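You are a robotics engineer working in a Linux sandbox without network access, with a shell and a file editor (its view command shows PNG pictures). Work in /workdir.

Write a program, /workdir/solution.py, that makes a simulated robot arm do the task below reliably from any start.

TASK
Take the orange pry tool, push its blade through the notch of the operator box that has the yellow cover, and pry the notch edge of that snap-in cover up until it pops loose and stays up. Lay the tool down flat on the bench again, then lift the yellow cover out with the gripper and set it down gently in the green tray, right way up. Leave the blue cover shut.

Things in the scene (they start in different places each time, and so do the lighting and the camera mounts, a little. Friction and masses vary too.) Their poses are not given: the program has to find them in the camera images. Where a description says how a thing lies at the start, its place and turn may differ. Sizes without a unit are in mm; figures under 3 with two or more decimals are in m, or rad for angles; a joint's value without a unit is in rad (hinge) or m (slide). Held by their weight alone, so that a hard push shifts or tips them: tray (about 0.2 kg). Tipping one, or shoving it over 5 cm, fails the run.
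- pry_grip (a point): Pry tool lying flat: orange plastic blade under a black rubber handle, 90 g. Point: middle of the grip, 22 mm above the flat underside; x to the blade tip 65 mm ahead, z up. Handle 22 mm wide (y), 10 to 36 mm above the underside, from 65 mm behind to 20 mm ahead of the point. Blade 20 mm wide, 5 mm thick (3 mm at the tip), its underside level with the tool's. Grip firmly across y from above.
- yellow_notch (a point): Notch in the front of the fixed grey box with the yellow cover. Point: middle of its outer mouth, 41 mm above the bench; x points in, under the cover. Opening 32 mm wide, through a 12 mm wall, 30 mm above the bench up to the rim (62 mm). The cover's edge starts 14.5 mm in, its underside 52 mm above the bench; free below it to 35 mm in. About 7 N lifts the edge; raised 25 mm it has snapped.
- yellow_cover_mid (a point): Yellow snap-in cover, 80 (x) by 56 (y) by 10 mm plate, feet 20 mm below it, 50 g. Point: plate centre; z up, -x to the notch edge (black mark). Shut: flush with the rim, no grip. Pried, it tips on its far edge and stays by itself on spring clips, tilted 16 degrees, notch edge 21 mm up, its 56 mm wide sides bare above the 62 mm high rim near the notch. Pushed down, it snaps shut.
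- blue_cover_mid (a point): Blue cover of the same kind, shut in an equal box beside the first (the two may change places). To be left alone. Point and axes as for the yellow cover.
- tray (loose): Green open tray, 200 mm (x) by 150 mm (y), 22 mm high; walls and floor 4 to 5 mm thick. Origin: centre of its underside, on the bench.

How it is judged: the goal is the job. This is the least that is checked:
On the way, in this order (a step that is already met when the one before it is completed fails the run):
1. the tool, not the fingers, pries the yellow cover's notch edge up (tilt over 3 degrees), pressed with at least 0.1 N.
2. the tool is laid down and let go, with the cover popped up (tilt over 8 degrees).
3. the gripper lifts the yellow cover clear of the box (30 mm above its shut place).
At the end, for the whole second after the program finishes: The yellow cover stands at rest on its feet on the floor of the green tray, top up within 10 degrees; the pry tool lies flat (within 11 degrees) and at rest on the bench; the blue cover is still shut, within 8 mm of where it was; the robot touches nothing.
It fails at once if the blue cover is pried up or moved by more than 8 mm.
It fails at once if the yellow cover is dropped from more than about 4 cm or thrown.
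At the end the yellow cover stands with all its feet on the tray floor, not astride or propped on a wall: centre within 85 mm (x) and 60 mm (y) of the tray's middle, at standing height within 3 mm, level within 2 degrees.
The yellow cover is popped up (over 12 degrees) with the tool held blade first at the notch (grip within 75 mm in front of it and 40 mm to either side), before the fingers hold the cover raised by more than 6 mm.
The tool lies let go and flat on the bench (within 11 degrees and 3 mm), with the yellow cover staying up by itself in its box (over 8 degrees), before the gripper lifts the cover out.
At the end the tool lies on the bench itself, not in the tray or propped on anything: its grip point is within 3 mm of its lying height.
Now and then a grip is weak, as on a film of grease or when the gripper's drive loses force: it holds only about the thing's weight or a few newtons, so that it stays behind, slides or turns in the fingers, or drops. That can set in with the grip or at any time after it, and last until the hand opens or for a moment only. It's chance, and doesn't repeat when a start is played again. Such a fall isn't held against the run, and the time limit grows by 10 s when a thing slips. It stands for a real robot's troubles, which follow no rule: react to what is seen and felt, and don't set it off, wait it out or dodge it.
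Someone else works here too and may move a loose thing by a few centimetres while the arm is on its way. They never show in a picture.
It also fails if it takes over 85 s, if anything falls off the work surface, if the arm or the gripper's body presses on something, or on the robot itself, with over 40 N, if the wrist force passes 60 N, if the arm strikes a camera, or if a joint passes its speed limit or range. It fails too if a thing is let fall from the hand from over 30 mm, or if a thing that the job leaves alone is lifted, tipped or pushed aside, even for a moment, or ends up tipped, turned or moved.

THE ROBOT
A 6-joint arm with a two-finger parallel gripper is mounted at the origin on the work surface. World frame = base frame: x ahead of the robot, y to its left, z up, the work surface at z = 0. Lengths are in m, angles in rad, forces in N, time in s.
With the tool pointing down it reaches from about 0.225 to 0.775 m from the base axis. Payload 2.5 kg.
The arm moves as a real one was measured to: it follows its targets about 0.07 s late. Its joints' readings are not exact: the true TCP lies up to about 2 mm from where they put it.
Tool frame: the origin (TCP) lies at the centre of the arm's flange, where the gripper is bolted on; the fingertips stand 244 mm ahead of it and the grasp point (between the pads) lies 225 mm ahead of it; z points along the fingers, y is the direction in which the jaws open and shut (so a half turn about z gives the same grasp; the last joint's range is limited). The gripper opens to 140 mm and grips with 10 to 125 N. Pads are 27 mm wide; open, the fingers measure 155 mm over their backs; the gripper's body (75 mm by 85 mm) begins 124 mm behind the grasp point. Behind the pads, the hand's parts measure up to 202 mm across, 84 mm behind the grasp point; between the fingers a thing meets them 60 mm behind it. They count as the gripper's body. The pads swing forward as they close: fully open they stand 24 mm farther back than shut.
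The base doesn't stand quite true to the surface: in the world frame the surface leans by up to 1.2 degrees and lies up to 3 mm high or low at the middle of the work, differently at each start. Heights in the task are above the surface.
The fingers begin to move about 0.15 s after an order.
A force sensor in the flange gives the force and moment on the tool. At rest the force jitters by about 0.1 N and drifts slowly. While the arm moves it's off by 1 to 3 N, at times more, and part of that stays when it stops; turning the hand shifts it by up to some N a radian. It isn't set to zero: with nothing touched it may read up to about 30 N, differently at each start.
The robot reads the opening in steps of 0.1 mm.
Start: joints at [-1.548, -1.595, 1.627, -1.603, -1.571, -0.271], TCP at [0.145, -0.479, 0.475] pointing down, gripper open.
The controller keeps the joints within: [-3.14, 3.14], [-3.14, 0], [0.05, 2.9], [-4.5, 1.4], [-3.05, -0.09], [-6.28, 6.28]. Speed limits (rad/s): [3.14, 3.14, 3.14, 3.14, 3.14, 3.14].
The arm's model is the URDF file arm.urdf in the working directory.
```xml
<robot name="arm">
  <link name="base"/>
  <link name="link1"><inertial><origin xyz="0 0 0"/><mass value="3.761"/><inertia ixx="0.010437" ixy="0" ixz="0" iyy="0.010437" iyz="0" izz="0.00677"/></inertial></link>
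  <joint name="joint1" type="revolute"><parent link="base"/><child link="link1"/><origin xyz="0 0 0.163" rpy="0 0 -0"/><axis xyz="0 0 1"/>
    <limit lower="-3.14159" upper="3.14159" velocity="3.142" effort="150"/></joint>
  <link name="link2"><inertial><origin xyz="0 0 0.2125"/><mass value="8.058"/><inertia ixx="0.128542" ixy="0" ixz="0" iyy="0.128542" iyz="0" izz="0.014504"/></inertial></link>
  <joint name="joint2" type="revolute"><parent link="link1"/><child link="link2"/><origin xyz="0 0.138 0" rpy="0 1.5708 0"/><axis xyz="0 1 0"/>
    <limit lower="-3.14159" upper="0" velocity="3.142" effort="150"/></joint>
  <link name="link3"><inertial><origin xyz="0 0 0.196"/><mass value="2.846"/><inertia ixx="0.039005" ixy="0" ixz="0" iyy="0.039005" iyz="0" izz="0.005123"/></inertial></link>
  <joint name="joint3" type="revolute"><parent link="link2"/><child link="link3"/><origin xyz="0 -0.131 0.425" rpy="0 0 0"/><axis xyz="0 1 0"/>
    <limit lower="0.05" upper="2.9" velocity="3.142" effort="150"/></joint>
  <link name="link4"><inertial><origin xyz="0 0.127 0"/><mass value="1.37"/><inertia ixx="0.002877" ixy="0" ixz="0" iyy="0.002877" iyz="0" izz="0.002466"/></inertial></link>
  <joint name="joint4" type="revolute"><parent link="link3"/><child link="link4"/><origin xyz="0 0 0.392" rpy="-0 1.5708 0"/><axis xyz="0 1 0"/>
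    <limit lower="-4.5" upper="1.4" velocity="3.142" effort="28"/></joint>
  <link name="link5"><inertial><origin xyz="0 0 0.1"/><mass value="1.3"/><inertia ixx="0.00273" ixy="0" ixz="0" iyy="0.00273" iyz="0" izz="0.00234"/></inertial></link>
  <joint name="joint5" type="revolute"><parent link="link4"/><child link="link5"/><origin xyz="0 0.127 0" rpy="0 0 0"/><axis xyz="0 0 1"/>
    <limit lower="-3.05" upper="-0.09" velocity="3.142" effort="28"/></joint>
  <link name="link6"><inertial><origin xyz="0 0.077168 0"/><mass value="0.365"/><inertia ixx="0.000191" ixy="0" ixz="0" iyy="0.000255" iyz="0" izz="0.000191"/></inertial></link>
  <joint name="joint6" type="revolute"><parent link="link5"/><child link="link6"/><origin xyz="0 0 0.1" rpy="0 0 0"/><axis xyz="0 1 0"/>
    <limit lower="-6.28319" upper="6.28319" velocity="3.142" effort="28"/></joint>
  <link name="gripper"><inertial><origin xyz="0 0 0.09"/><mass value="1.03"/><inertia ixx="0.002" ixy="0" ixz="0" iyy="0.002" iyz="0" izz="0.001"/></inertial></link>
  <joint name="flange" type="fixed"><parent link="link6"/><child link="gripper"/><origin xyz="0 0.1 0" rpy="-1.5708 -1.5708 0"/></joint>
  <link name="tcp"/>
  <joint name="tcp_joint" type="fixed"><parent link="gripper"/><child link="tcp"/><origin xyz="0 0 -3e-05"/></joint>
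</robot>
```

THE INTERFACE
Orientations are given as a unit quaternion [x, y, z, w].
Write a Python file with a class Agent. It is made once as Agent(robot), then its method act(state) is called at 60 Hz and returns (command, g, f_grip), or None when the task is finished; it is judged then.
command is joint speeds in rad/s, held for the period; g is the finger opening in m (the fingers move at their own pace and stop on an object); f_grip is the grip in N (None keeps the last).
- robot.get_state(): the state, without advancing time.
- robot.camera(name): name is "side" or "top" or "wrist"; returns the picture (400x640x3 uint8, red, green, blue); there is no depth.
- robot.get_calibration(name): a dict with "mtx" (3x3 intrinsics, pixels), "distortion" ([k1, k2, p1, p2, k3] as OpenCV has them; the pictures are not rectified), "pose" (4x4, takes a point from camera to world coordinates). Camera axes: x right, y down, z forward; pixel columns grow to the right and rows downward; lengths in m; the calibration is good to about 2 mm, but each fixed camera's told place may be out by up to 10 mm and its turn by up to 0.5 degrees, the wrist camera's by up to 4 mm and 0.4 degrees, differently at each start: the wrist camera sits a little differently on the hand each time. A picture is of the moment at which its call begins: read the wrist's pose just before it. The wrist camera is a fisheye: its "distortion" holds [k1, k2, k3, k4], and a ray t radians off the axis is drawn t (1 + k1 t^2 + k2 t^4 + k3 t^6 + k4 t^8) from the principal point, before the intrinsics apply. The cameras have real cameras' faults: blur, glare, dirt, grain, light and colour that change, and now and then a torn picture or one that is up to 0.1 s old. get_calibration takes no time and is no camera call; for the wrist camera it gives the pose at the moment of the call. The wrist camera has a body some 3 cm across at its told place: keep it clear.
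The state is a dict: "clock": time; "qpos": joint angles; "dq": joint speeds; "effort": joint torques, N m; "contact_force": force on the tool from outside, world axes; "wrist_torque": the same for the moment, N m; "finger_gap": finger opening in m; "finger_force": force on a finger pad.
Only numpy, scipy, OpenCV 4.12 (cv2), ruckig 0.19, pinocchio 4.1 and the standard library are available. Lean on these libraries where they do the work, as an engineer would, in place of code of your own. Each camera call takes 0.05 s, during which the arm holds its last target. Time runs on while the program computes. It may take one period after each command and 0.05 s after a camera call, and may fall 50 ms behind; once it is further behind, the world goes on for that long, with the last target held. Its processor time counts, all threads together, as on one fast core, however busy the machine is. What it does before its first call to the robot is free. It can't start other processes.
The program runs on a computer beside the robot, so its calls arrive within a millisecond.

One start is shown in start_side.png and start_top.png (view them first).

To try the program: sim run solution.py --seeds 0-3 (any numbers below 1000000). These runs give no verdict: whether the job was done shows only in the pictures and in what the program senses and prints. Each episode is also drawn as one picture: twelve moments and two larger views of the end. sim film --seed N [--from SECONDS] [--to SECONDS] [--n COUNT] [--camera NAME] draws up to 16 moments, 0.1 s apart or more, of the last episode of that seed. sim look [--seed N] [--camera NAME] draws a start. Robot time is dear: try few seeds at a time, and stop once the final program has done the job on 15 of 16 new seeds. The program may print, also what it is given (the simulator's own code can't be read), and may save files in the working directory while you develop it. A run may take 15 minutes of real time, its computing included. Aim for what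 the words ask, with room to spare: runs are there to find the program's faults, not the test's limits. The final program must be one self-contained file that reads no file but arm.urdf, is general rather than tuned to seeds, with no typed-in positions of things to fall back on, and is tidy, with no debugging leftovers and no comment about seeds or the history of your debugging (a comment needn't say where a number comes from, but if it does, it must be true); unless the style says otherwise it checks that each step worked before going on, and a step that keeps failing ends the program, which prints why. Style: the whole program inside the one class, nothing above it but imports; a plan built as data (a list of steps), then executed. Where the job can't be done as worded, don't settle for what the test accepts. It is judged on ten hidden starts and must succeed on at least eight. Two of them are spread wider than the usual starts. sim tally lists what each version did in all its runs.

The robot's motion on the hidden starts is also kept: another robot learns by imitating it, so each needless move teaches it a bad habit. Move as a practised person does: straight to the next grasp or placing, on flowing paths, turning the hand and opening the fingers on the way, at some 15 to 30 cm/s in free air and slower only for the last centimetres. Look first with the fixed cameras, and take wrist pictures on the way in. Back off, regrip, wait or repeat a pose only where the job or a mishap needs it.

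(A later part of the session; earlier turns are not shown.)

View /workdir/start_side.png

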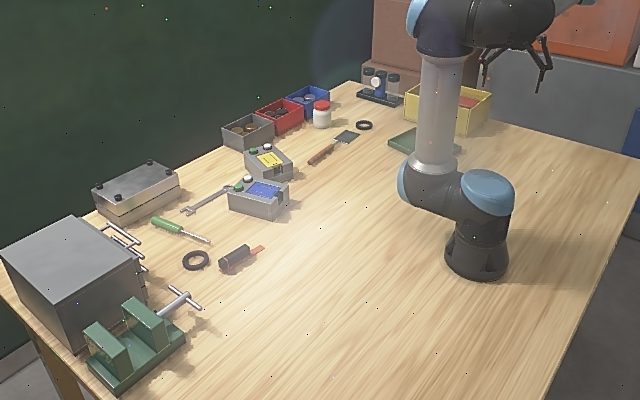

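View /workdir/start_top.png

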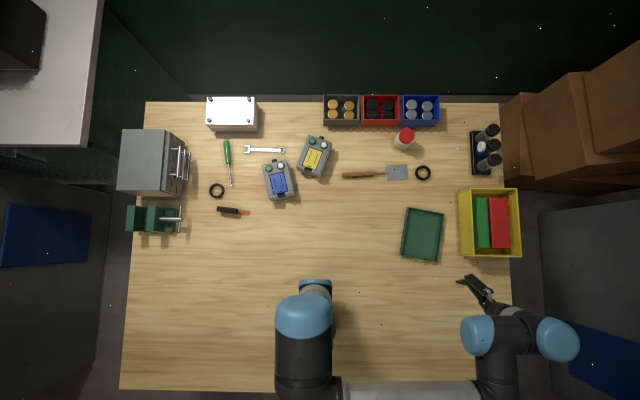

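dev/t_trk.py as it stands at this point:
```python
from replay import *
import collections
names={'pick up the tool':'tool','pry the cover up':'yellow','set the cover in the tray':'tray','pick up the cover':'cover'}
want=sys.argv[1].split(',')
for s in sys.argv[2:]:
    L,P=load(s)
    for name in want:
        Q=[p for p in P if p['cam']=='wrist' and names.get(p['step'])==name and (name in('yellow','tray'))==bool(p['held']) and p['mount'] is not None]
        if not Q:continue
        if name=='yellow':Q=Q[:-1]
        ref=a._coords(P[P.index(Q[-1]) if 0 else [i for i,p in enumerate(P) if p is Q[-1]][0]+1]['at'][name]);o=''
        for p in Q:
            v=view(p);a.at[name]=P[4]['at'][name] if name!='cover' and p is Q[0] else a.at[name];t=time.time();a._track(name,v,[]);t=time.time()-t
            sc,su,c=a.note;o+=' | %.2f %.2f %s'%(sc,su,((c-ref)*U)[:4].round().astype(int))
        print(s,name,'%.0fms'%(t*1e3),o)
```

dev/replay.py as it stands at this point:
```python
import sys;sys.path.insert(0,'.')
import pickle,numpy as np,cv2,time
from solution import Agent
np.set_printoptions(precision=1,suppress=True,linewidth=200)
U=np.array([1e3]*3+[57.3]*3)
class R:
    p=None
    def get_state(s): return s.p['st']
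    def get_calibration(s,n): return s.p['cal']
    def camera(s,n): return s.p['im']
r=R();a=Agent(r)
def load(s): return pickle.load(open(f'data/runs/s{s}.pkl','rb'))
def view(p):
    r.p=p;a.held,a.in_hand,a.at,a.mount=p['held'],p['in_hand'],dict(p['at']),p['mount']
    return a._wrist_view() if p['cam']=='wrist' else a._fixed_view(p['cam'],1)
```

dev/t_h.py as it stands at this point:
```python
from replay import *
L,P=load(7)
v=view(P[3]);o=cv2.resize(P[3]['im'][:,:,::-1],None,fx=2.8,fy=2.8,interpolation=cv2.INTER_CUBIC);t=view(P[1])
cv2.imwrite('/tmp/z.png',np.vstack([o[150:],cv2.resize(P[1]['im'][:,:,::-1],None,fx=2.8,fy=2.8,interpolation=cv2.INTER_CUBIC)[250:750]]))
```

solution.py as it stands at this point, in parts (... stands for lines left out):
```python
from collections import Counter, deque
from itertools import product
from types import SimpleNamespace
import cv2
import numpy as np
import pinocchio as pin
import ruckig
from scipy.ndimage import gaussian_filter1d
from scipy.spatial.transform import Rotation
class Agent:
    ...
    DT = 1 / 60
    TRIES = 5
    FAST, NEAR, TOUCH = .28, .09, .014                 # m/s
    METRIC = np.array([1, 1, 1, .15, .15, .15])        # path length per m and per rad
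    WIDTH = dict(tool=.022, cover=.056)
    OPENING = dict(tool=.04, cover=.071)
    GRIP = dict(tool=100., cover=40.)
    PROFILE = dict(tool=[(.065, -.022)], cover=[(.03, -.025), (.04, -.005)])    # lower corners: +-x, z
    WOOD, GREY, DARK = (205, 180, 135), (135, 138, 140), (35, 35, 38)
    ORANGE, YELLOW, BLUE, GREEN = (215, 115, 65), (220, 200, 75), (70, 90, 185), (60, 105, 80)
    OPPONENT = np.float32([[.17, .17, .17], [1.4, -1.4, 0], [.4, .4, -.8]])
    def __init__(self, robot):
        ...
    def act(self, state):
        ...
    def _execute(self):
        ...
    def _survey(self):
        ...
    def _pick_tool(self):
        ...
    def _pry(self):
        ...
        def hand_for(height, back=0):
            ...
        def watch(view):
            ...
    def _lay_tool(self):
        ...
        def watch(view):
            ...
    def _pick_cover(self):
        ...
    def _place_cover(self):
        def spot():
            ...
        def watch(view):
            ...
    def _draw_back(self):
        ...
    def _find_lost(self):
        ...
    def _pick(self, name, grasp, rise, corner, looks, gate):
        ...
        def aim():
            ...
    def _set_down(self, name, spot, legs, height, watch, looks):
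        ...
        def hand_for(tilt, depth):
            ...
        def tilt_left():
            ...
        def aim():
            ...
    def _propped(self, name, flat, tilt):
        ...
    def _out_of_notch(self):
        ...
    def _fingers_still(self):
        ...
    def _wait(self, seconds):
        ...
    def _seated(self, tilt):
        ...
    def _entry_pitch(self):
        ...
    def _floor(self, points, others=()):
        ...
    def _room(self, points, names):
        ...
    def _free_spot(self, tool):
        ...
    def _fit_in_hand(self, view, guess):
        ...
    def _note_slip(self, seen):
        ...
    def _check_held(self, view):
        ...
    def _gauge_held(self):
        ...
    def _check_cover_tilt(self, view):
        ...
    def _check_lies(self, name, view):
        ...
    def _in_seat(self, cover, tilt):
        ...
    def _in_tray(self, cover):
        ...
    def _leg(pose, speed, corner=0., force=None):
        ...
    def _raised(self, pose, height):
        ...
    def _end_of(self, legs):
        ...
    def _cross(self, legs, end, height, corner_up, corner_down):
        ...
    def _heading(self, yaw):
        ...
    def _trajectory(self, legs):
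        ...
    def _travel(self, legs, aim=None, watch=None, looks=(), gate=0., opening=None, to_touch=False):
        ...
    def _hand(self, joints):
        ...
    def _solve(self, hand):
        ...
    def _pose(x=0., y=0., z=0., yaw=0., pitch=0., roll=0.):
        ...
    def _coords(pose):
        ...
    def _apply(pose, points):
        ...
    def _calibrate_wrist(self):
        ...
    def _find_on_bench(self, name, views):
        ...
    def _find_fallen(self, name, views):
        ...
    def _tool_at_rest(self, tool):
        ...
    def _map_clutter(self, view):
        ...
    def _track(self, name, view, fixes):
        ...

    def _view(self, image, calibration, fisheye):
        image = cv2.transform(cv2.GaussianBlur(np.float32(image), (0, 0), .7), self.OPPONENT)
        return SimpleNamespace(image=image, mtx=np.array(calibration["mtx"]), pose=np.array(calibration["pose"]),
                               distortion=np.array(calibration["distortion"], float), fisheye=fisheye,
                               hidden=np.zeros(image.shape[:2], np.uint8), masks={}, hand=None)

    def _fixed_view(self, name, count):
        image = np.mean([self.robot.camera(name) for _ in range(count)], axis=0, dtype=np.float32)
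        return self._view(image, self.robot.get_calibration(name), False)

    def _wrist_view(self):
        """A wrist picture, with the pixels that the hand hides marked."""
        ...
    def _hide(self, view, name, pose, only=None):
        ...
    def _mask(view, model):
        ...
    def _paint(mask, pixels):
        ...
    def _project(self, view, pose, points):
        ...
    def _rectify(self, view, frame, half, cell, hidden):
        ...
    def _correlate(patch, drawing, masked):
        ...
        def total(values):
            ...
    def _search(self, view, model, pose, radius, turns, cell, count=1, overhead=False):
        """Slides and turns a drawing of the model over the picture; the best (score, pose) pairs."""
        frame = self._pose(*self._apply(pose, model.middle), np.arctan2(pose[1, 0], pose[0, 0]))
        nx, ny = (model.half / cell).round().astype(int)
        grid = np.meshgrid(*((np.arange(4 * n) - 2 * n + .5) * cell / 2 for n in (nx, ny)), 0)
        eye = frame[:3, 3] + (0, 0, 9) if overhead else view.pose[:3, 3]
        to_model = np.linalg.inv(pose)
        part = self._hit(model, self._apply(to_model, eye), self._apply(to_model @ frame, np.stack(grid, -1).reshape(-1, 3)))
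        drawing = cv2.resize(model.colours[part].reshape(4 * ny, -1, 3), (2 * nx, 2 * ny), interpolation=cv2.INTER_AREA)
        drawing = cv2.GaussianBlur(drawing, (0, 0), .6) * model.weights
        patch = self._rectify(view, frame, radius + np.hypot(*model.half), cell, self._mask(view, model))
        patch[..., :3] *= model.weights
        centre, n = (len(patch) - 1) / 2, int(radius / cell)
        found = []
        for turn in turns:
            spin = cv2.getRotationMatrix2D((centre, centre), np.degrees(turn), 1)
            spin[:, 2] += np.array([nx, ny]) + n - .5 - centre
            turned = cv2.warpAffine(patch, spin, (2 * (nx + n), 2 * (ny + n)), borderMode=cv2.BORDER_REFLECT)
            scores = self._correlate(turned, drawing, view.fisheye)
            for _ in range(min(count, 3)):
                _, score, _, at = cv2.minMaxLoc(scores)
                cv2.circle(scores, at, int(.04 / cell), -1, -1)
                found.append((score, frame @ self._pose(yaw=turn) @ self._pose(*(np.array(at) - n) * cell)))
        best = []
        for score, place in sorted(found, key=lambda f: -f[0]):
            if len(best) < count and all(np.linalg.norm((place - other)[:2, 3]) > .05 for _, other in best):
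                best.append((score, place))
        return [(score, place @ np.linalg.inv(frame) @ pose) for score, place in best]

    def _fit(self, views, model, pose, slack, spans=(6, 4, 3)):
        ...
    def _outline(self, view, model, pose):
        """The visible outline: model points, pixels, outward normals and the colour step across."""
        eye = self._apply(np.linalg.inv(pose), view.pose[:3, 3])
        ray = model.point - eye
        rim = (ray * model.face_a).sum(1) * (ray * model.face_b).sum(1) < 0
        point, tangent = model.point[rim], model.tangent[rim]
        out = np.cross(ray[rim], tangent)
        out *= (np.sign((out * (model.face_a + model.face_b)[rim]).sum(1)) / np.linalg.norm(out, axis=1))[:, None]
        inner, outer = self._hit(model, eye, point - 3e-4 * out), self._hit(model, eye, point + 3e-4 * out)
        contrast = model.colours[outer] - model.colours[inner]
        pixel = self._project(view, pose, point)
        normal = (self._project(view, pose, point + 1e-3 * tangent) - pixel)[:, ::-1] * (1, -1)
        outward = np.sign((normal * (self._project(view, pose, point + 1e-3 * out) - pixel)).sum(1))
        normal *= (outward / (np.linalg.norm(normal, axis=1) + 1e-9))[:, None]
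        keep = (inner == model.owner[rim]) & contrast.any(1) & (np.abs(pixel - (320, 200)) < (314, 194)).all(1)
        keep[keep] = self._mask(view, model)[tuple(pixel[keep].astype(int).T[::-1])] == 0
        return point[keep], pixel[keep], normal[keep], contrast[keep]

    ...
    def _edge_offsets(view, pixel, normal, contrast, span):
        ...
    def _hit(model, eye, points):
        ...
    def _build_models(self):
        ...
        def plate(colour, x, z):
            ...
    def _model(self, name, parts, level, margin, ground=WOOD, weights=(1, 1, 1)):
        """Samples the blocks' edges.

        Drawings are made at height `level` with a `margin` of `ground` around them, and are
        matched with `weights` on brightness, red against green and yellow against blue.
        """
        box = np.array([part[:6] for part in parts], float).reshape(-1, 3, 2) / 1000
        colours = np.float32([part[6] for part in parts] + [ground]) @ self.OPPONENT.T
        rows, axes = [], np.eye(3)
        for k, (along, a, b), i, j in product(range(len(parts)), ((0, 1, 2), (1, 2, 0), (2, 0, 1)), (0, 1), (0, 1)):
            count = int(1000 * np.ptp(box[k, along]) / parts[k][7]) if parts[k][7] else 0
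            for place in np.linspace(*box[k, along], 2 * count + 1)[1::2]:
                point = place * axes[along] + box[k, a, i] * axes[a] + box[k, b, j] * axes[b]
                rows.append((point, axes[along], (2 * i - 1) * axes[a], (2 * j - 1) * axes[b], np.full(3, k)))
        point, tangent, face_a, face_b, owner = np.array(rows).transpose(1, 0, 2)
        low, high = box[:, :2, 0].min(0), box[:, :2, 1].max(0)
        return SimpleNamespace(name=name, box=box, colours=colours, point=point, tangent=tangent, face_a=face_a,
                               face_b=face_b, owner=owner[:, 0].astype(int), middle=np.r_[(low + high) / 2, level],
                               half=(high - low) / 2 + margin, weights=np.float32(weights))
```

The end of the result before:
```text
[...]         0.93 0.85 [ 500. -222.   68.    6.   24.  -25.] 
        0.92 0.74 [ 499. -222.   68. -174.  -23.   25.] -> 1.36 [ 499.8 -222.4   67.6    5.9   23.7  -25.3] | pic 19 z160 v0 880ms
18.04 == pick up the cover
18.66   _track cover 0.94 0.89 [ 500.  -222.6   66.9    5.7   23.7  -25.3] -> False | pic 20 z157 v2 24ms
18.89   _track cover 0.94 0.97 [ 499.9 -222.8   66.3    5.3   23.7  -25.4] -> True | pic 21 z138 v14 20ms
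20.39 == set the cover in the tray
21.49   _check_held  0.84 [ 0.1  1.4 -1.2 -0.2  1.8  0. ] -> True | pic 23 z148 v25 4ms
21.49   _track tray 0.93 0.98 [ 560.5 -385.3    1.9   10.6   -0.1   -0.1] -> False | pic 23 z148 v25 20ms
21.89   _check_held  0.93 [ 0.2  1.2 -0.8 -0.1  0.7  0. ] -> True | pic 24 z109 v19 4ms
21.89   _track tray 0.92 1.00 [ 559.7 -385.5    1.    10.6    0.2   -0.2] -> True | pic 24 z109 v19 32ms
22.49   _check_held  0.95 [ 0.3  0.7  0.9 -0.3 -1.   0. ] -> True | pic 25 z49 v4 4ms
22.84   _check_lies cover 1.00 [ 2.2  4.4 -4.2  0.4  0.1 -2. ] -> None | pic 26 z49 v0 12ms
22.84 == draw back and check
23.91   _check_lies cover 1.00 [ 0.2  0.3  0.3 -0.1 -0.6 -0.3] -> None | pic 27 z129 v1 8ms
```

```bash
cd /workdir; sed -n '1,/set the cover/p' data/runs/s24.txt | tail -n +6; sed -n '/set the cover/,$p' data/runs/s25.txt | head -40; cat > dev/pics.py <<'E'
import sys,pickle,numpy as np,cv2
I=[]
for a in sys.argv[1:]:
    s,ks=a.split(':');L,P=pickle.load(open(f'data/runs/s{s}.pkl','rb'))
    for k in ks.split(','):
        o=P[int(k)]['im'][:,:,::-1].copy();cv2.putText(o,f'{s}:{k}',(10,390),0,.7,(0,0,255),2);I.append(o)
I+=[0*I[0]]*(-len(I)%3)
cv2.imwrite('/tmp/z.png',np.vstack([np.hstack(I[i:i+3]) for i in range(0,len(I),3)]))
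E
python3 dev/pics.py 24:7,8,9,10,11,28,29,30,32 25:18,19,22
```

View /tmp/z.png

```text
 0.02 == pick up the tool
 0.02 FAULT ('set the', 0.7, 0.4, 0.001)
 4.36   _track tool 0.39 0.37 [495.4 390.5  35.3  34.3  -0.1   0.2] -> False | pic 4 z165 v23 24ms
 4.72   _track tool 0.46 0.68 [513.4 403.   36.6  34.   -0.1  -0.2] -> False | pic 5 z121 v16 16ms
 4.97   _track tool 0.53 0.74 [512.  402.6  35.2  33.4  -0.   -0. ] -> True | pic 6 z89 v13 24ms
 6.39 == pry the cover up
 8.74   _check_held  0.71 [ 0.7 -0.2  1.   0.5  0.5  0. ] -> True | pic 8 z128 v28 8ms
 8.74   _track yellow 0.72 0.90 [465.7 -97.8   3.2  22.2  -0.1   0.3] -> False | pic 8 z128 v28 24ms
 9.04   _check_held  0.69 [ 2.7  0.2 -1.3  0.  -1.4 -0. ] -> raised | pic 9 z124 v27 8ms
 9.34 !! the tool has shifted in the fingers
 9.34 == lay the tool down
 9.34   _gauge_held  1.24 [ -0.1  -0.2 -21.    0.1 -10.5  -0. ] -> None | pic 10 z102 v6 239ms
 9.34   _free_spot  None -> [ 347.6 -137.7   25.2   22.3   -0.     0. ] | pic 10 z102 v6 4ms
 9.70   _check_held  0.65 [-3.  -0.5  0.   0.3  2.3  0. ] -> False | pic 11 z100 v2 4ms
 9.88   _check_held  0.74 [ 0.1 -0.   0.5  0.1  0.2  0. ] -> True | pic 12 z86 v9 8ms
10.77   _gauge_held  1.19 [ -3.4  -0.8 -19.6   0.3  -8.7   0. ] -> None | pic 13 z46 v1 351ms
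11.77   _check_lies tool 0.61 [22.1 -0.4  3.8  0.5  2.5 -2.3] -> None | pic 14 z45 v0 12ms
11.77 == pick up the tool
12.00   _track tool 0.67 0.89 [ 372.2 -129.1   18.9   22.3   -0.2   -0.1] -> False | pic 15 z50 v2 27ms
12.22   _track tool 0.67 0.87 [ 372.4 -128.8   19.5   22.3   -0.3   -0.1] -> True | pic 16 z69 v13 27ms
13.45 == pry the cover up
13.82   _check_held  0.95 [-0.3 -0.1  0.5 -0.2 -0.8 -0. ] -> True | pic 18 z52 v10 4ms
13.82   _track yellow 0.58 0.88 [466.  -97.9   1.5  22.4  -0.2  -0.1] -> False | pic 18 z52 v10 12ms
14.25   _check_held  0.93 [-0.   0.1 -0.6 -0.  -0.1 -0. ] -> True | pic 19 z124 v15 4ms
14.25   _track yellow 0.58 0.94 [466.  -97.6   2.5  22.4  -0.2   0. ] -> True | pic 19 z124 v15 12ms
14.65   _check_held  0.93 [-0.1  0.1 -0.5 -0.  -0.2 -0. ] -> True | pic 20 z85 v16 4ms
14.65   _track yellow 0.55 0.93 [466.  -97.9   0.8  22.6  -0.2  -0.1] -> True | pic 20 z85 v16 16ms
16.42   _check_cover_tilt  0.93 [57.7  0.2 77.7 -0.1 24.2 -0.2] -> True | pic 21 z104 v0 12ms
16.42 == lay the tool down
16.42   _free_spot  None -> [ 367.5 -150.4   23.4   22.5   -0.     0. ] | pic 21 z104 v0 4ms
17.02   _check_cover_tilt  0.83 [54.9  0.5 74.6 -0.3 18.5 -0.1] -> True | pic 22 z103 v12 12ms
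17.02   _check_held  0.81 [ 1.   0.3  2.6  0.1 -3.3  0. ] -> True | pic 22 z103 v12 4ms
18.35   _check_held  0.80 [-0.2  0.  -0.1 -0.  -0.3 -0. ] -> True | pic 23 z28 v1 8ms
18.70   _check_lies tool 0.87 [-0.8 -0.6 -1.3 -0.6 -1.9  0.3] -> None | pic 24 z28 v0 11ms
18.70 == pick up the cover
19.77   _track cover 0.85 0.95 [518.8 -76.1  71.5  22.7  15.5   0.1] -> False | pic 25 z135 v24 16ms
20.00   _track cover 0.83 1.00 [518.9 -76.1  73.9  22.6  15.9  -0.1] -> True | pic 26 z132 v23 12ms
21.10 == set the cover in the tray
14.18 == set the cover in the tray
15.43 !! the cover slipped out of the fingers
15.43 == look for what is missing
15.94   _find_fallen cover 
        0.84 0.64 [ 608. -148.   23. -172.  -20.   21.] 
        0.82 0.65 [ 608. -144.    9.    8.   23.  164.] 
        0.75 0.46 [ 593. -162.   74. -162.  -21.    4.] 
        0.72 0.47 [ 592. -161.   66.   18.   20.    7.] -> 1.16 [ 607.6 -147.7   23.1    7.7   20.4  -20.6] | pic 18 z148 v0 889ms
17.68   _find_fallen cover 
        0.94 0.91 [ 596. -159.   67.   11.   32.  -30.] 
        0.94 0.90 [ 596. -159.   67.   11.   32.  -31.] 
        0.86 0.49 [ 595. -162.   60.   13.   22.  -11.] 
        0.76 0.49 [ 597. -160.   65.   15.    1.   15.] -> 1.40 [ 596.4 -159.4   67.1   10.8   32.   -30.4] | pic 19 z160 v0 693ms
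17.68 == pick up the cover
18.21   _track cover 0.97 1.00 [ 596.7 -159.7   66.7   11.    32.1  -30.2] -> False | pic 20 z158 v1 16ms
18.49   _track cover 0.96 1.00 [ 596.6 -159.7   66.4   10.8   32.   -30.3] -> True | pic 21 z140 v13 16ms
20.11 !! the fingers closed to 36 mm
20.11 == look for what is missing
21.11   _find_fallen cover 
        0.86 0.72 [ 595. -162.   58. -165.  -10.   -5.] 
        0.85 0.72 [ 594. -163.   56. -165.  -11.   -4.] 
        0.88 0.57 [ 597. -161.   61.   13.   17.    4.] 
        0.82 0.66 [ 599. -159.   70. -166.   -4.  -14.] -> 1.22 [ 595.4 -161.8   58.5   15.5   10.     0. ] | pic 22 z130 v1 575ms
22.30   _find_fallen cover 
        0.95 0.91 [ 597. -159.   67.   11.   26.  -32.] 
        0.89 0.60 [ 597. -161.   61.   14.   12.    6.] 
        0.89 0.59 [ 596. -161.   61.   14.   12.    6.] 
        0.87 0.61 [ 598. -160.   66.   15.    9.   13.] -> 1.41 [ 597.4 -158.5   67.1   11.    26.1  -32.4] | pic 23 z160 v0 982ms
22.30 == pick up the cover
23.12   _track cover 0.97 0.96 [ 597.4 -158.6   66.8   11.    26.1  -32.4] -> False | pic 24 z158 v2 12ms
23.34   _track cover 0.97 0.97 [ 597.2 -158.5   66.9   10.8   26.   -32.4] -> True | pic 25 z141 v12 16ms
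24.96 !! the fingers closed to 37 mm
24.96 == look for what is missing
25.96   _find_fallen cover 
        0.91 0.88 [ 596. -160.   64.   11.   23.   -5.] 
        0.89 0.89 [ 595. -161.   60. -169.  -21.    8.] 
        0.87 0.83 [ 594. -161.   58. -168.  -18.    4.] 
        0.88 0.71 [ 596. -159.   67. -166.  -10.    9.] -> 1.35 [ 595.9 -159.8   63.8   11.    22.7    0. ] | pic 26 z130 v1 761ms
27.43   _find_fallen cover 
        0.96 0.97 [ 597. -158.   67.   10.   26.  -32.]
```

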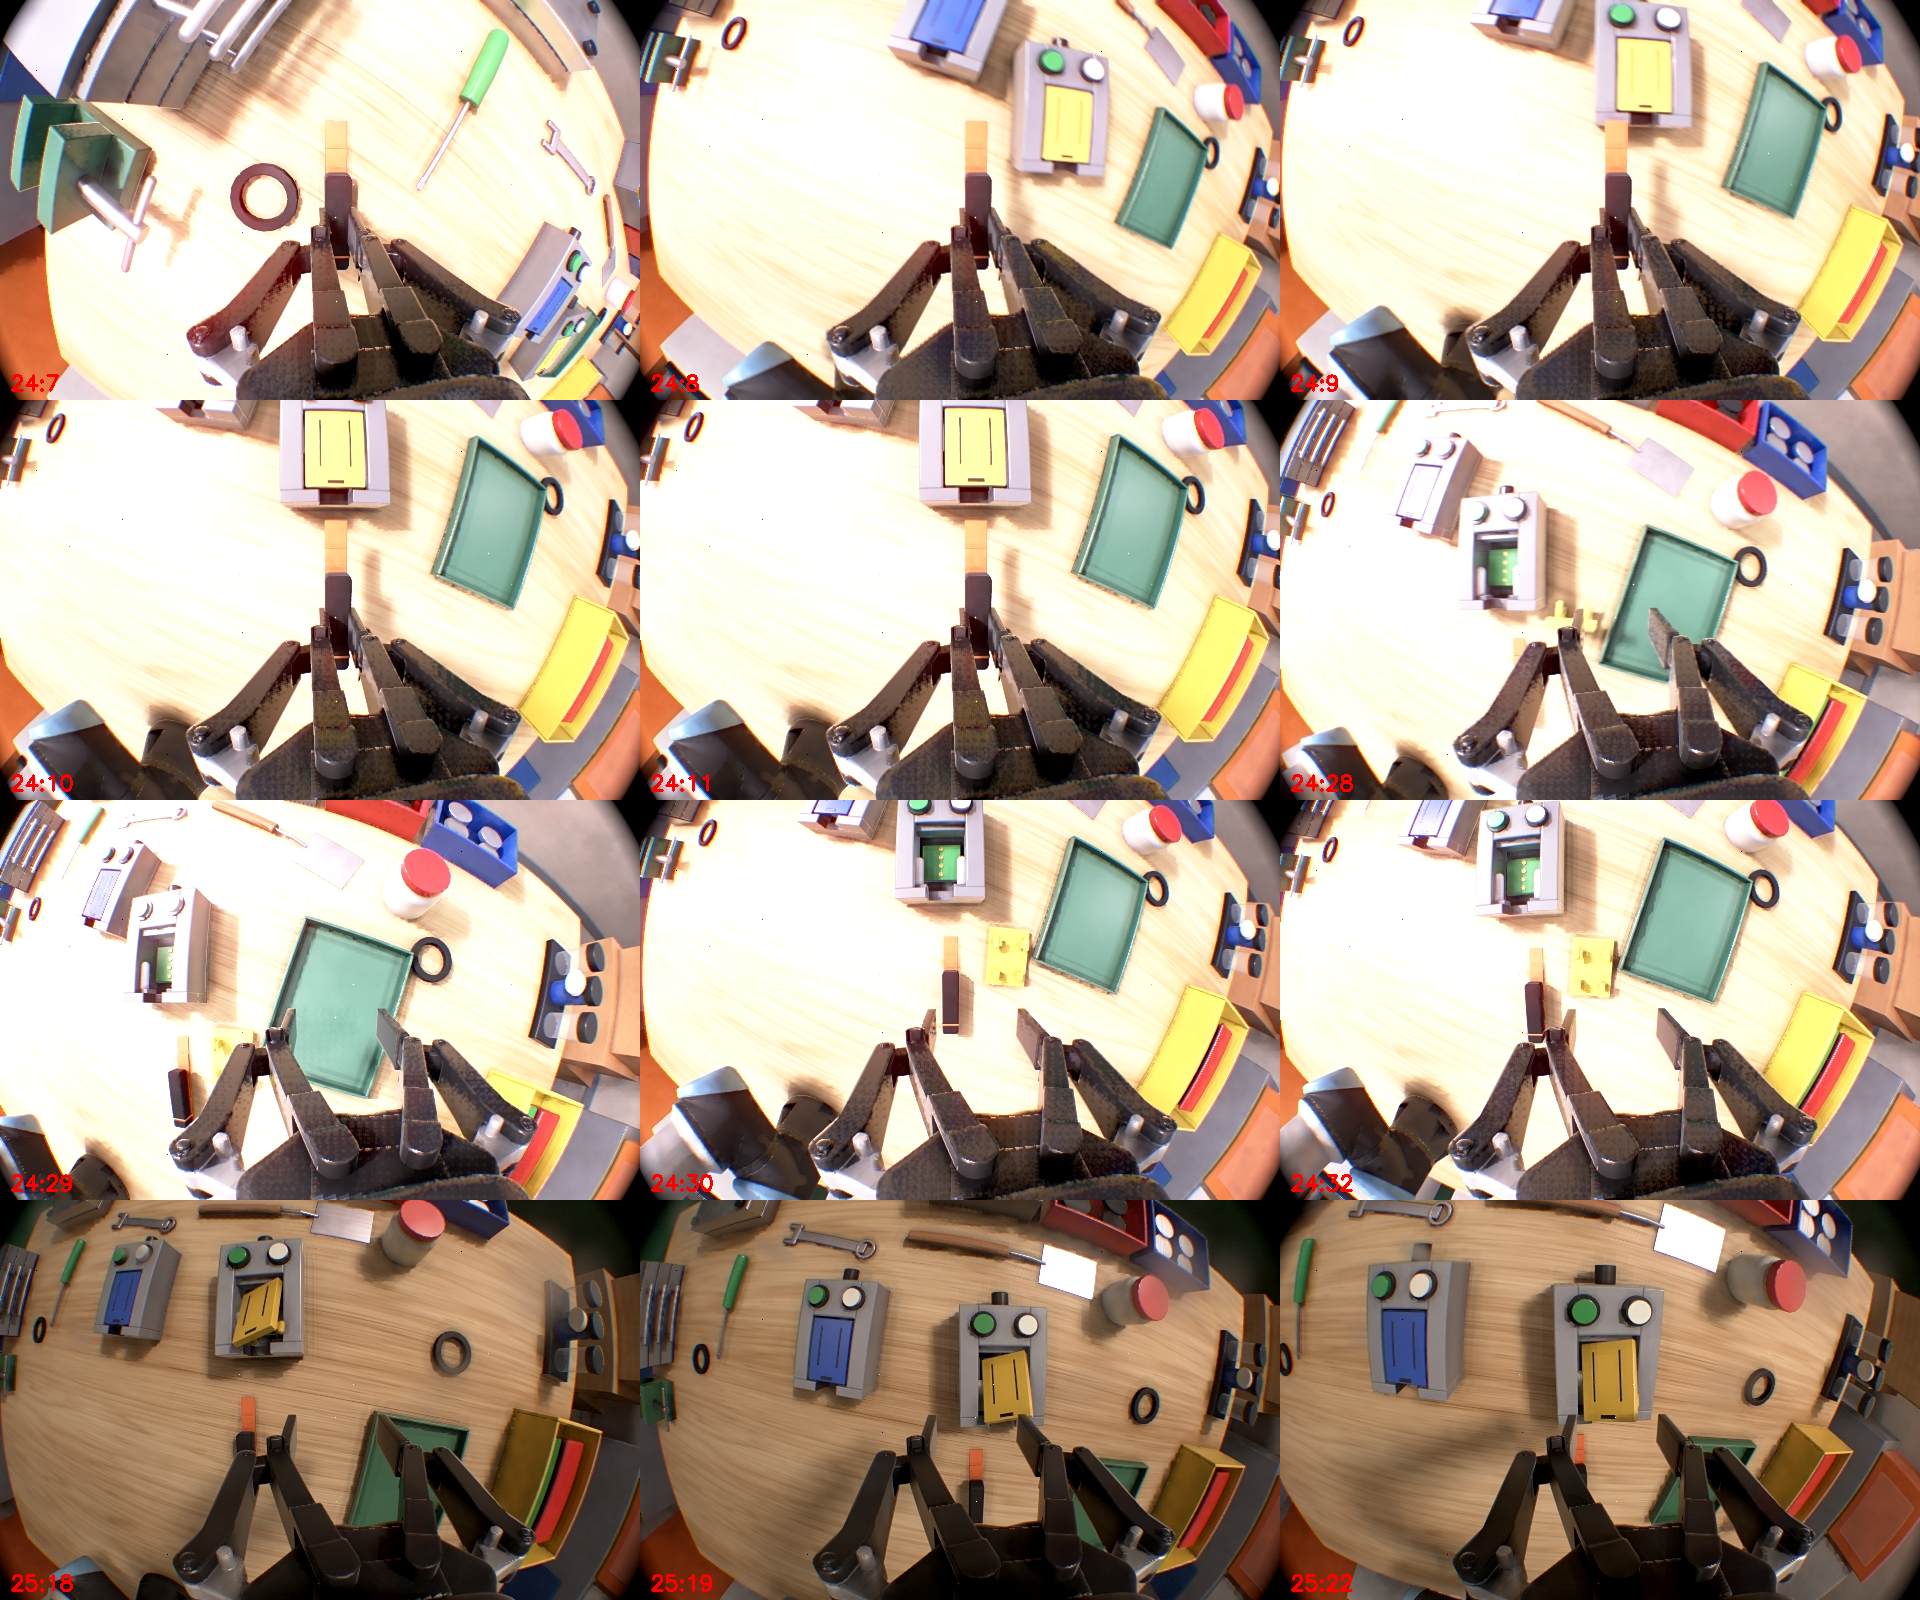

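```bash
cd /workdir; python3 - <<'E'
exec(open('dev/ed.py').read())
rep('''        image = cv2.transform(cv2.GaussianBlur(np.float32(image), (0, 0), .7), self.OPPONENT)
        return SimpleNamespace(image=image,''','''        """A picture in opponent colours, with its camera and its exposure as judged from the wood."""
        wood = np.percentile(image[120:250:5, 180:460:5].reshape(-1, 3), 65, axis=0)
        gain = np.float32(wood / self.WOOD)
        gain[wood > 235] = gain.max()
        image = cv2.transform(cv2.GaussianBlur(np.float32(image), (0, 0), .7), self.OPPONENT)
        return SimpleNamespace(image=image, gain=gain,''')
rep('''    def _fixed_view(''','''    def _colours(self, view, model):
        return np.minimum(model.colours * view.gain, 255) @ self.OPPONENT.T

    def _fixed_view(''')
rep("drawing = cv2.resize(model.colours[part].reshape(4 * ny, -1, 3), (2 * nx, 2 * ny), interpolation=cv2.INTER_AREA)",
    "drawing = self._colours(view, model)[part].reshape(4 * ny, -1, 3)\n        drawing = cv2.resize(drawing, (2 * nx, 2 * ny), interpolation=cv2.INTER_AREA)")
rep("contrast = model.colours[outer] - model.colours[inner]","colours = self._colours(view, model)\n        contrast = colours[outer] - colours[inner]")
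rep("+ [ground]) @ self.OPPONENT.T","+ [ground])")
save()
E
cat > dev/t_24.py <<'E'
from replay import *
L,P=load(24)
for k in (4,5,6,7,15,16):
    v=view(P[k]);a.held=None
    if k<8:a.at['tool']=P[4]['at']['tool']
    a._track('tool',v,[]);print(k,v.gain,'%.2f %.2f'%a.note[:2],a.note[2]*U,a._coords(P[4]['at']['tool'])*U)
E
python3 dev/t_24.py; S="$(seq 0 28)"; for n in tool yellow cover tray; do python3 dev/t_trk.py $n $S | cut -c1-135; done;  python3 dev/pics.py 24:4,5,6
```

View /tmp/z.png

```text
4 [1.7 1.7 1.7] 0.54 0.72 [532.9 415.5  32.   34.5  -0.2   0.2] [555.  444.   22.   35.3  -0.   -0. ]
5 [1.7 1.7 1.7] 0.69 0.93 [531.7 414.8  29.3  34.2  -0.3  -0.1] [555.  444.   22.   35.3  -0.   -0. ]
6 [1.7 1.7 1.7] 0.73 0.94 [531.9 415.2  30.1  33.7  -0.2   0.1] [555.  444.   22.   35.3  -0.   -0. ]
7 [1.8 1.8 1.8] 0.77 0.82 [532.3 415.3  30.1  33.5  -0.3   0. ] [555.  444.   22.   35.3  -0.   -0. ]
15 [1.8 1.8 1.8] 0.77 0.89 [ 372.1 -129.    18.5   22.2   -0.2   -0. ] [555.  444.   22.   35.3  -0.   -0. ]
16 [1.8 1.8 1.8] 0.80 0.89 [ 372.4 -128.8   19.3   22.3   -0.3   -0.1] [555.  444.   22.   35.3  -0.   -0. ]
0 tool 30ms  | 0.81 0.80 [-1 -4  7  0] | 0.82 0.68 [ 0 -1  3  0] | 0.83 0.84 [0 0 2 0] | 0.83 0.87 [0 0 3 0]
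1 tool 27ms  | 0.86 0.73 [-2  2  4  0] | 0.88 0.83 [0 0 2 0] | 0.86 0.98 [0 0 4 0] | 0.89 0.94 [0 0 3 0]
2 tool 29ms  | 0.74 0.87 [-18   9   3  -1] | 0.83 0.80 [0 0 2 0] | 0.88 0.96 [0 0 4 0] | 0.90 0.91 [0 0 4 0]
3 tool 22ms  | 0.86 0.72 [-2  2  1  0] | 0.89 0.75 [-1  0  5  0] | 0.91 0.94 [0 0 4 0] | 0.92 0.94 [0 0 4 0]
4 tool 22ms  | 0.92 0.68 [-2  0  3  0] | 0.94 0.75 [0 0 2 0] | 0.93 0.95 [0 0 3 0] | 0.94 0.95 [0 0 3 0]
5 tool 32ms  | 0.88 0.73 [-2  0  4  0] | 0.91 0.77 [-1  0  3  0] | 0.91 0.95 [0 0 4 0] | 0.94 0.94 [0 0 4 0]
6 tool 31ms  | 0.94 0.67 [-2 -2  4 -1] | 0.95 0.68 [ 0 -1  5  0] | 0.92 0.94 [0 0 2 0] | 0.95 0.95 [0 0 3 0]
7 tool 31ms  | 0.94 0.90 [-1  2 -1  1] | 0.93 0.90 [0 0 1 0] | 0.91 0.97 [1 0 4 0] | 0.91 0.93 [1 0 4 0]
8 tool 27ms  | 0.91 0.73 [-10 -12   2   0] | 0.88 0.80 [0 0 3 0] | 0.91 0.94 [0 0 3 0] | 0.91 0.94 [0 0 3 0]
9 tool 30ms  | 0.95 0.97 [19 10  5 -1] | 0.91 0.78 [0 0 2 0] | 0.90 0.77 [1 0 4 0] | 0.94 0.89 [1 0 3 0]
10 tool 30ms  | 0.87 0.78 [-1  3  0  1] | 0.89 0.93 [0 1 2 0] | 0.88 0.95 [0 0 4 0] | 0.90 0.93 [0 0 4 0]
11 tool 29ms  | 0.94 0.81 [-1  0  0  0] | 0.93 0.95 [0 0 0 0] | 0.94 0.92 [0 0 0 0]
12 tool 30ms  | 0.97 0.97 [-1  0  4  1] | 0.96 0.98 [0 0 2 0] | 0.96 0.92 [0 0 1 0] | 0.94 0.94 [1 0 4 0]
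13 tool 29ms  | 0.92 0.90 [0 0 1 0] | 0.93 0.95 [0 0 0 0] | 0.94 0.94 [0 0 0 0]
14 tool 28ms  | 0.87 0.90 [0 1 1 0] | 0.90 0.95 [0 0 0 0] | 0.91 0.93 [0 0 0 0]
15 tool 30ms  | 0.85 0.79 [ 0 -1  2  0] | 0.85 0.93 [ 0  0 -1  0] | 0.87 0.94 [0 0 0 0]
16 tool 29ms  | 0.87 0.71 [-1  0  1  0] | 0.90 0.82 [0 0 0 0] | 0.92 0.94 [0 0 0 0]
17 tool 28ms  | 0.95 0.77 [0 1 0 0] | 0.97 0.92 [0 0 0 0] | 0.97 0.92 [0 0 0 0]
18 tool 30ms  | 0.93 0.88 [ 0  0 -3  0] | 0.92 0.95 [  0   0   0 360] | 0.92 0.95 [0 0 1 0]
19 tool 32ms  | 0.89 0.78 [ 46 132 -20 175] | 0.90 0.95 [ 46 131 -16 175] | 0.92 0.96 [ 46 132 -15 175] | 0.79 0.98 [1 0 1 0] | 0.82 0.
20 tool 30ms  | 0.95 0.98 [ -66   85  -20 -164] | 0.93 0.78 [ -66   86  -22 -163] | 0.92 0.95 [ -66   86  -22 -163] | 0.78 0.96 [0 0 0 
21 tool 27ms  | 0.91 1.00 [-1  1 -2  0] | 0.92 0.94 [0 0 0 0] | 0.92 0.95 [0 0 1 0]
22 tool 31ms  | 0.88 1.00 [ 0  1 -3  0] | 0.88 0.93 [ 0  0 -1  0] | 0.88 0.95 [0 0 1 0]
23 tool 32ms  | 0.80 0.79 [0 0 0 0] | 0.82 0.89 [ 0  0 -1  0] | 0.89 0.94 [0 0 0 0]
24 tool 32ms  | 0.54 0.72 [161 544  13  12] | 0.69 0.93 [159 544  10  12] | 0.71 0.94 [160 544  11  11] | 0.77 0.89 [ 0  0 -1  0] | 0.8
25 tool 31ms  | 0.91 0.92 [0 1 1 0] | 0.92 0.90 [0 0 1 0] | 0.93 0.96 [0 0 0 0]
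26 tool 28ms  | 0.85 0.80 [ 0  0 -1  0] | 0.89 0.93 [0 0 0 0] | 0.91 0.93 [0 0 0 0]
27 tool 29ms  | 0.88 0.95 [0 0 0 0] | 0.90 0.91 [0 0 1 0] | 0.91 0.94 [0 0 0 0]
28 tool 29ms  | 0.86 0.80 [ 0  1 -2  0] | 0.87 0.97 [0 0 0 0] | 0.85 0.95 [0 0 0 0]
0 yellow 18ms  | 0.06 0.00 [38 31 -2 -8] | 0.81 1.00 [0 0 0 0] | 0.79 1.00 [-1  0  0  0] | 0.79 1.00 [-2  1  1  0]
1 yellow 19ms  | 0.84 0.82 [ 6 -3 -5  1] | 0.85 0.75 [ 4 -5 -8  0] | 0.86 0.90 [ 0 -1  0  0] | 0.88 1.00 [ 0  0 -1  0]
2 yellow 17ms  | 0.85 0.68 [ 4  0 -3  0] | 0.89 1.00 [0 0 0 0] | 0.89 1.00 [-1  0  1  0] | 0.89 1.00 [-2  0  0  0]
3 yellow 17ms  | 0.89 0.87 [-1  2  5  0] | 0.88 0.91 [-2  0  4  0] | 0.88 0.99 [-2 -1  1 -1] | 0.83 1.00 [-3  0  2  0]
4 yellow 17ms  | 0.86 0.83 [ 6 -9 -7  1] | 0.85 0.67 [ 1 -4 -2  1] | 0.81 0.99 [ 0  0  0 -1] | 0.80 1.00 [ 0  1 -1  0]
5 yellow 18ms  | 0.86 0.86 [ 5 -4 -4  0] | 0.86 0.68 [ 2 -3 -3 -1] | 0.85 0.89 [ 0 -1 -1  0] | 0.85 0.93 [0 0 0 1]
6 yellow 18ms  | 0.88 0.74 [ 1 -2  2  1] | 0.88 0.86 [-1 -3 -1  0] | 0.91 0.96 [-3 -1  2 -1] | 0.83 1.00 [-3  0  1  0]
7 yellow 17ms  | 0.82 1.00 [0 2 6 1] | 0.86 0.97 [-2  1  5  0] | 0.86 1.00 [-3  0  2  0] | 0.84 1.00 [-3  1  2  0]
8 yellow 18ms  | 0.85 0.87 [ 4 -2 -2  0] | 0.85 0.83 [ 2 -4 -4  0] | 0.87 0.89 [-1 -1  1 -1] | 0.84 1.00 [ 0  0 -1  0]
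9 yellow 18ms  | 0.87 0.84 [2 0 0 1] | 0.88 0.98 [0 0 0 0] | 0.90 0.99 [0 0 0 0] | 0.89 1.00 [0 0 0 0]
10 yellow 17ms  | 0.80 0.92 [ 2 -1  0  1] | 0.84 0.95 [ 1 -1  0  0] | 0.88 1.00 [ 0  0 -1  0] | 0.87 1.00 [0 1 0 0]
11 yellow 17ms  | 0.87 0.93 [0 0 2 0] | 0.85 1.00 [0 0 0 0] | 0.83 1.00 [ 0  0 -1  0]
12 yellow 18ms  | 0.84 1.00 [ 0 -1  2  0] | 0.86 1.00 [-1  1  4  0] | 0.86 1.00 [-3  1  4  0] | 0.86 1.00 [-3  2  3  0]
15 yellow 17ms  | 0.36 0.91 [ 0 -1  0  1] | 0.55 0.88 [-1  1  3  0]
19 yellow 17ms  | 0.81 0.89 [1 1 1 0] | 0.86 0.75 [ 0 -1 -1 -1] | 0.87 1.00 [0 0 0 0] | 0.83 1.00 [-1  0  1  0] | 0.85 0.96 [0 0 0 0] |
20 yellow 24ms  | 0.91 0.84 [2 1 0 1] | 0.91 0.98 [0 1 1 1] | 0.89 1.00 [0 0 0 0] | 0.87 0.94 [0 0 1 0] | 0.89 0.95 [0 0 0 0] | 0.90 1.
21 yellow 25ms  | 0.92 1.00 [1 2 6 1] | 0.85 1.00 [1 0 1 0] | 0.84 1.00 [0 0 0 0]
22 yellow 24ms  | 0.82 0.93 [1 0 1 0] | 0.83 1.00 [0 0 1 0] | 0.84 1.00 [0 0 0 0]
23 yellow 25ms  | 0.66 0.90 [ 0 -2 -1  0] | 0.69 0.88 [-1  0  0  0] | 0.61 0.90 [ 0  0 -1  0]
24 yellow 21ms  | 0.74 0.92 [0 0 1 0] | 0.68 0.86 [ 1 -2 -1  1] | 0.58 0.94 [ 0  0 -1  0] | 0.58 0.95 [0 0 0 0] | 0.54 0.93 [ 0  0 -2  
25 yellow 21ms  | 0.68 0.76 [ 2 -2 -2  1] | 0.81 0.76 [-1  0  3 -1] | 0.79 0.95 [ 0  0 -1  0]
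26 yellow 25ms  | 0.70 0.81 [ 1 -1  1  1] | 0.85 1.00 [ 0 -1  0  0] | 0.87 1.00 [0 0 0 0]
27 yellow 23ms  | 0.76 0.88 [ 1 -1  0 -1] | 0.75 0.99 [ 0 -1 -1  0] | 0.69 1.00 [-1  1  0  0]
28 yellow 25ms  | 0.60 0.67 [ 1  0  0 -1] | 0.75 0.89 [ 1 -1 -1  0] | 0.76 0.97 [0 1 1 0]
0 cover 20ms  | 0.97 1.00 [0 0 0 0] | 0.97 1.00 [0 0 1 0]
1 cover 21ms  | 0.97 1.00 [0 0 0 0] | 0.97 0.92 [0 0 1 0]
2 cover 20ms  | 0.97 1.00 [0 0 0 0] | 0.97 1.00 [0 0 1 0]
3 cover 21ms  | 0.96 0.95 [1 1 0 0] | 0.96 0.78 [-1  0  0  0]
4 cover 20ms  | 0.96 1.00 [0 0 0 0] | 0.97 0.99 [0 0 1 0]
5 cover 21ms  | 0.96 1.00 [0 0 0 0] | 0.94 1.00 [0 0 1 0]
6 cover 20ms  | 0.98 0.99 [0 1 0 0] | 0.93 0.96 [0 0 1 0]
7 cover 21ms  | 0.94 0.95 [1 1 0 0] | 0.95 0.84 [-1  0  1  0]
8 cover 17ms  | 0.98 1.00 [0 0 1 0] | 0.97 1.00 [0 0 1 0]
9 cover 18ms  | 0.96 0.97 [0 0 1 0] | 0.94 0.97 [0 0 0 0]
10 cover 20ms  | 0.98 1.00 [0 0 1 0] | 0.97 0.99 [0 0 1 0]
11 cover 21ms  | 0.98 0.97 [0 0 0 0] | 0.97 0.99 [0 0 0 0]
12 cover 20ms  | 0.97 0.97 [1 0 0 0] | 0.97 0.97 [0 0 1 0]
19 cover 20ms  | 0.97 0.96 [ 0  0 -1  0] | 0.96 0.97 [0 0 0 0]
20 cover 20ms  | 0.98 1.00 [0 0 0 0] | 0.96 0.99 [0 0 0 0]
21 cover 18ms  | 0.97 0.97 [195 406  48 -60] | 0.97 0.97 [194 406  49 -60] | 0.84 0.83 [133 150  -9   0] | 0.84 0.86 [133 150 -10   0] 
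22 cover 19ms  | 0.95 0.92 [6 5 1 3] | 0.95 0.86 [6 4 2 3] | 0.96 1.00 [0 0 0 0] | 0.97 1.00 [0 0 0 0]
23 cover 19ms  | 0.75 0.68 [ 17 141  45 -24] | 0.74 0.80 [ 17 141  47 -23] | 0.83 0.66 [0 0 0 0] | 0.82 0.88 [0 0 0 0]
24 cover 19ms  | 0.88 0.70 [ 0  0 -2  0] | 0.86 0.89 [0 0 1 0]
25 cover 21ms  | 0.97 0.97 [7 3 3 1] | 0.98 0.95 [6 2 4 2] | 0.98 1.00 [-1 -1  0  1] | 0.97 1.00 [-1 -1 -1  1] | 0.97 0.96 [0 0 0 1] | 
26 cover 20ms  | 0.98 1.00 [7 3 2 1] | 0.98 0.99 [6 2 2 1] | 0.94 0.88 [0 0 0 0] | 0.93 0.97 [0 0 0 0]
27 cover 21ms  | 0.57 0.89 [ 1  1 -1  0] | 0.86 0.96 [ 0  0 -1  0] | 0.94 1.00 [0 0 0 0]
28 cover 20ms  | 0.94 0.93 [169 125  44 -88] | 0.93 1.00 [168 124  44 -88] | 0.86 0.94 [0 1 0 0] | 0.77 0.78 [0 0 0 0]
0 tray 26ms  | 0.88 0.97 [ 1 -2 -2  0] | 0.81 1.00 [0 0 0 0] | 0.84 0.98 [0 0 0 0]
1 tray 26ms  | 0.94 0.96 [ 2 -1  0  0] | 0.93 1.00 [0 0 1 0] | 0.94 1.00 [ 0  0 -1  0]
2 tray 26ms  | 0.94 1.00 [ 0 -1  1  0] | 0.89 1.00 [0 0 2 0] | 0.91 1.00 [ 0  0 -1  0]
3 tray 25ms  | 0.88 1.00 [ 1 -1  0  0] | 0.90 1.00 [ 0 -1 -1  0] | 0.88 1.00 [0 0 0 0] | 0.88 0.97 [0 0 0 0]
4 tray 26ms  | 0.91 1.00 [1 0 2 0] | 0.89 1.00 [0 0 0 0] | 0.88 1.00 [-1  0 -1  0] | 0.87 1.00 [-1  0  0  0] | 0.87 1.00 [0 0 0 0]
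5 tray 25ms  | 0.90 0.92 [ 1 -1  0  0] | 0.94 0.98 [0 0 1 0] | 0.94 1.00 [0 0 0 0]
6 tray 26ms  | 0.93 0.98 [ 1 -1 -1  0] | 0.87 0.98 [0 1 1 0] | 0.91 1.00 [0 0 0 0] | 0.93 1.00 [1 0 0 0] | 0.93 1.00 [1 0 0 0] | 0.94 1
7 tray 26ms  | 0.91 0.91 [ 1 -2  1  0] | 0.89 1.00 [0 0 1 0] | 0.86 1.00 [0 0 0 0]
8 tray 25ms  | 0.87 0.73 [ 1 -3  0  0] | 0.90 0.86 [0 0 0 0] | 0.89 0.95 [0 0 0 0]
9 tray 25ms  | 0.93 0.94 [0 0 2 1] | 0.93 1.00 [0 0 3 1] | 0.92 0.96 [-1  1  3  1]
10 tray 25ms  | 0.91 0.84 [ 1 -1  1  0] | 0.91 0.95 [0 0 1 0] | 0.89 0.95 [0 0 0 0]
11 tray 26ms  | 0.88 0.98 [ 1 -1  0  0] | 0.87 1.00 [0 0 0 0] | 0.88 1.00 [0 1 1 0]
12 tray 26ms  | 0.76 0.98 [ 3 -8 -8  0] | 0.86 0.98 [0 0 0 0] | 0.89 1.00 [0 0 0 0]
19 tray 26ms  | 0.84 0.94 [ 0 -1  0  0] | 0.87 1.00 [0 0 0 0] | 0.91 1.00 [0 0 0 0]
20 tray 26ms  | 0.88 0.89 [0 0 0 0] | 0.87 0.98 [0 0 0 0] | 0.89 1.00 [0 0 0 0]
21 tray 29ms  | 0.74 1.00 [-1 -1 -1  1] | 0.94 1.00 [ 0  0 -1  0] | 0.92 1.00 [0 0 0 0] | 0.93 0.98 [0 0 0 0] | 0.94 1.00 [0 0 0 0] | 0
22 tray 21ms  | 0.92 0.95 [ 1 -1  0  0] | 0.91 1.00 [0 0 0 0] | 0.92 1.00 [0 1 0 0]
23 tray 20ms  | 0.79 0.94 [ 0 -2 -1  0] | 0.76 1.00 [0 1 1 0] | 0.78 0.88 [0 1 1 0]
24 tray 21ms  | 0.81 0.80 [0 2 1 0]
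26 tray 21ms  | 0.93 0.98 [0 0 1 0] | 0.92 1.00 [0 0 0 0] | 0.93 1.00 [ 0  0 -1  0]
27 tray 21ms  | 0.94 1.00 [ 1 -2 -1  0] | 0.91 0.97 [0 0 0 0] | 0.77 1.00 [0 0 0 0]
28 tray 22ms  | 0.93 0.86 [ 0 -6  0  0] | 0.86 0.66 [0 4 1 0] | 0.89 0.98 [ 0 -1  0  0] | 0.88 0.98 [ 0 -1  0  0]
```

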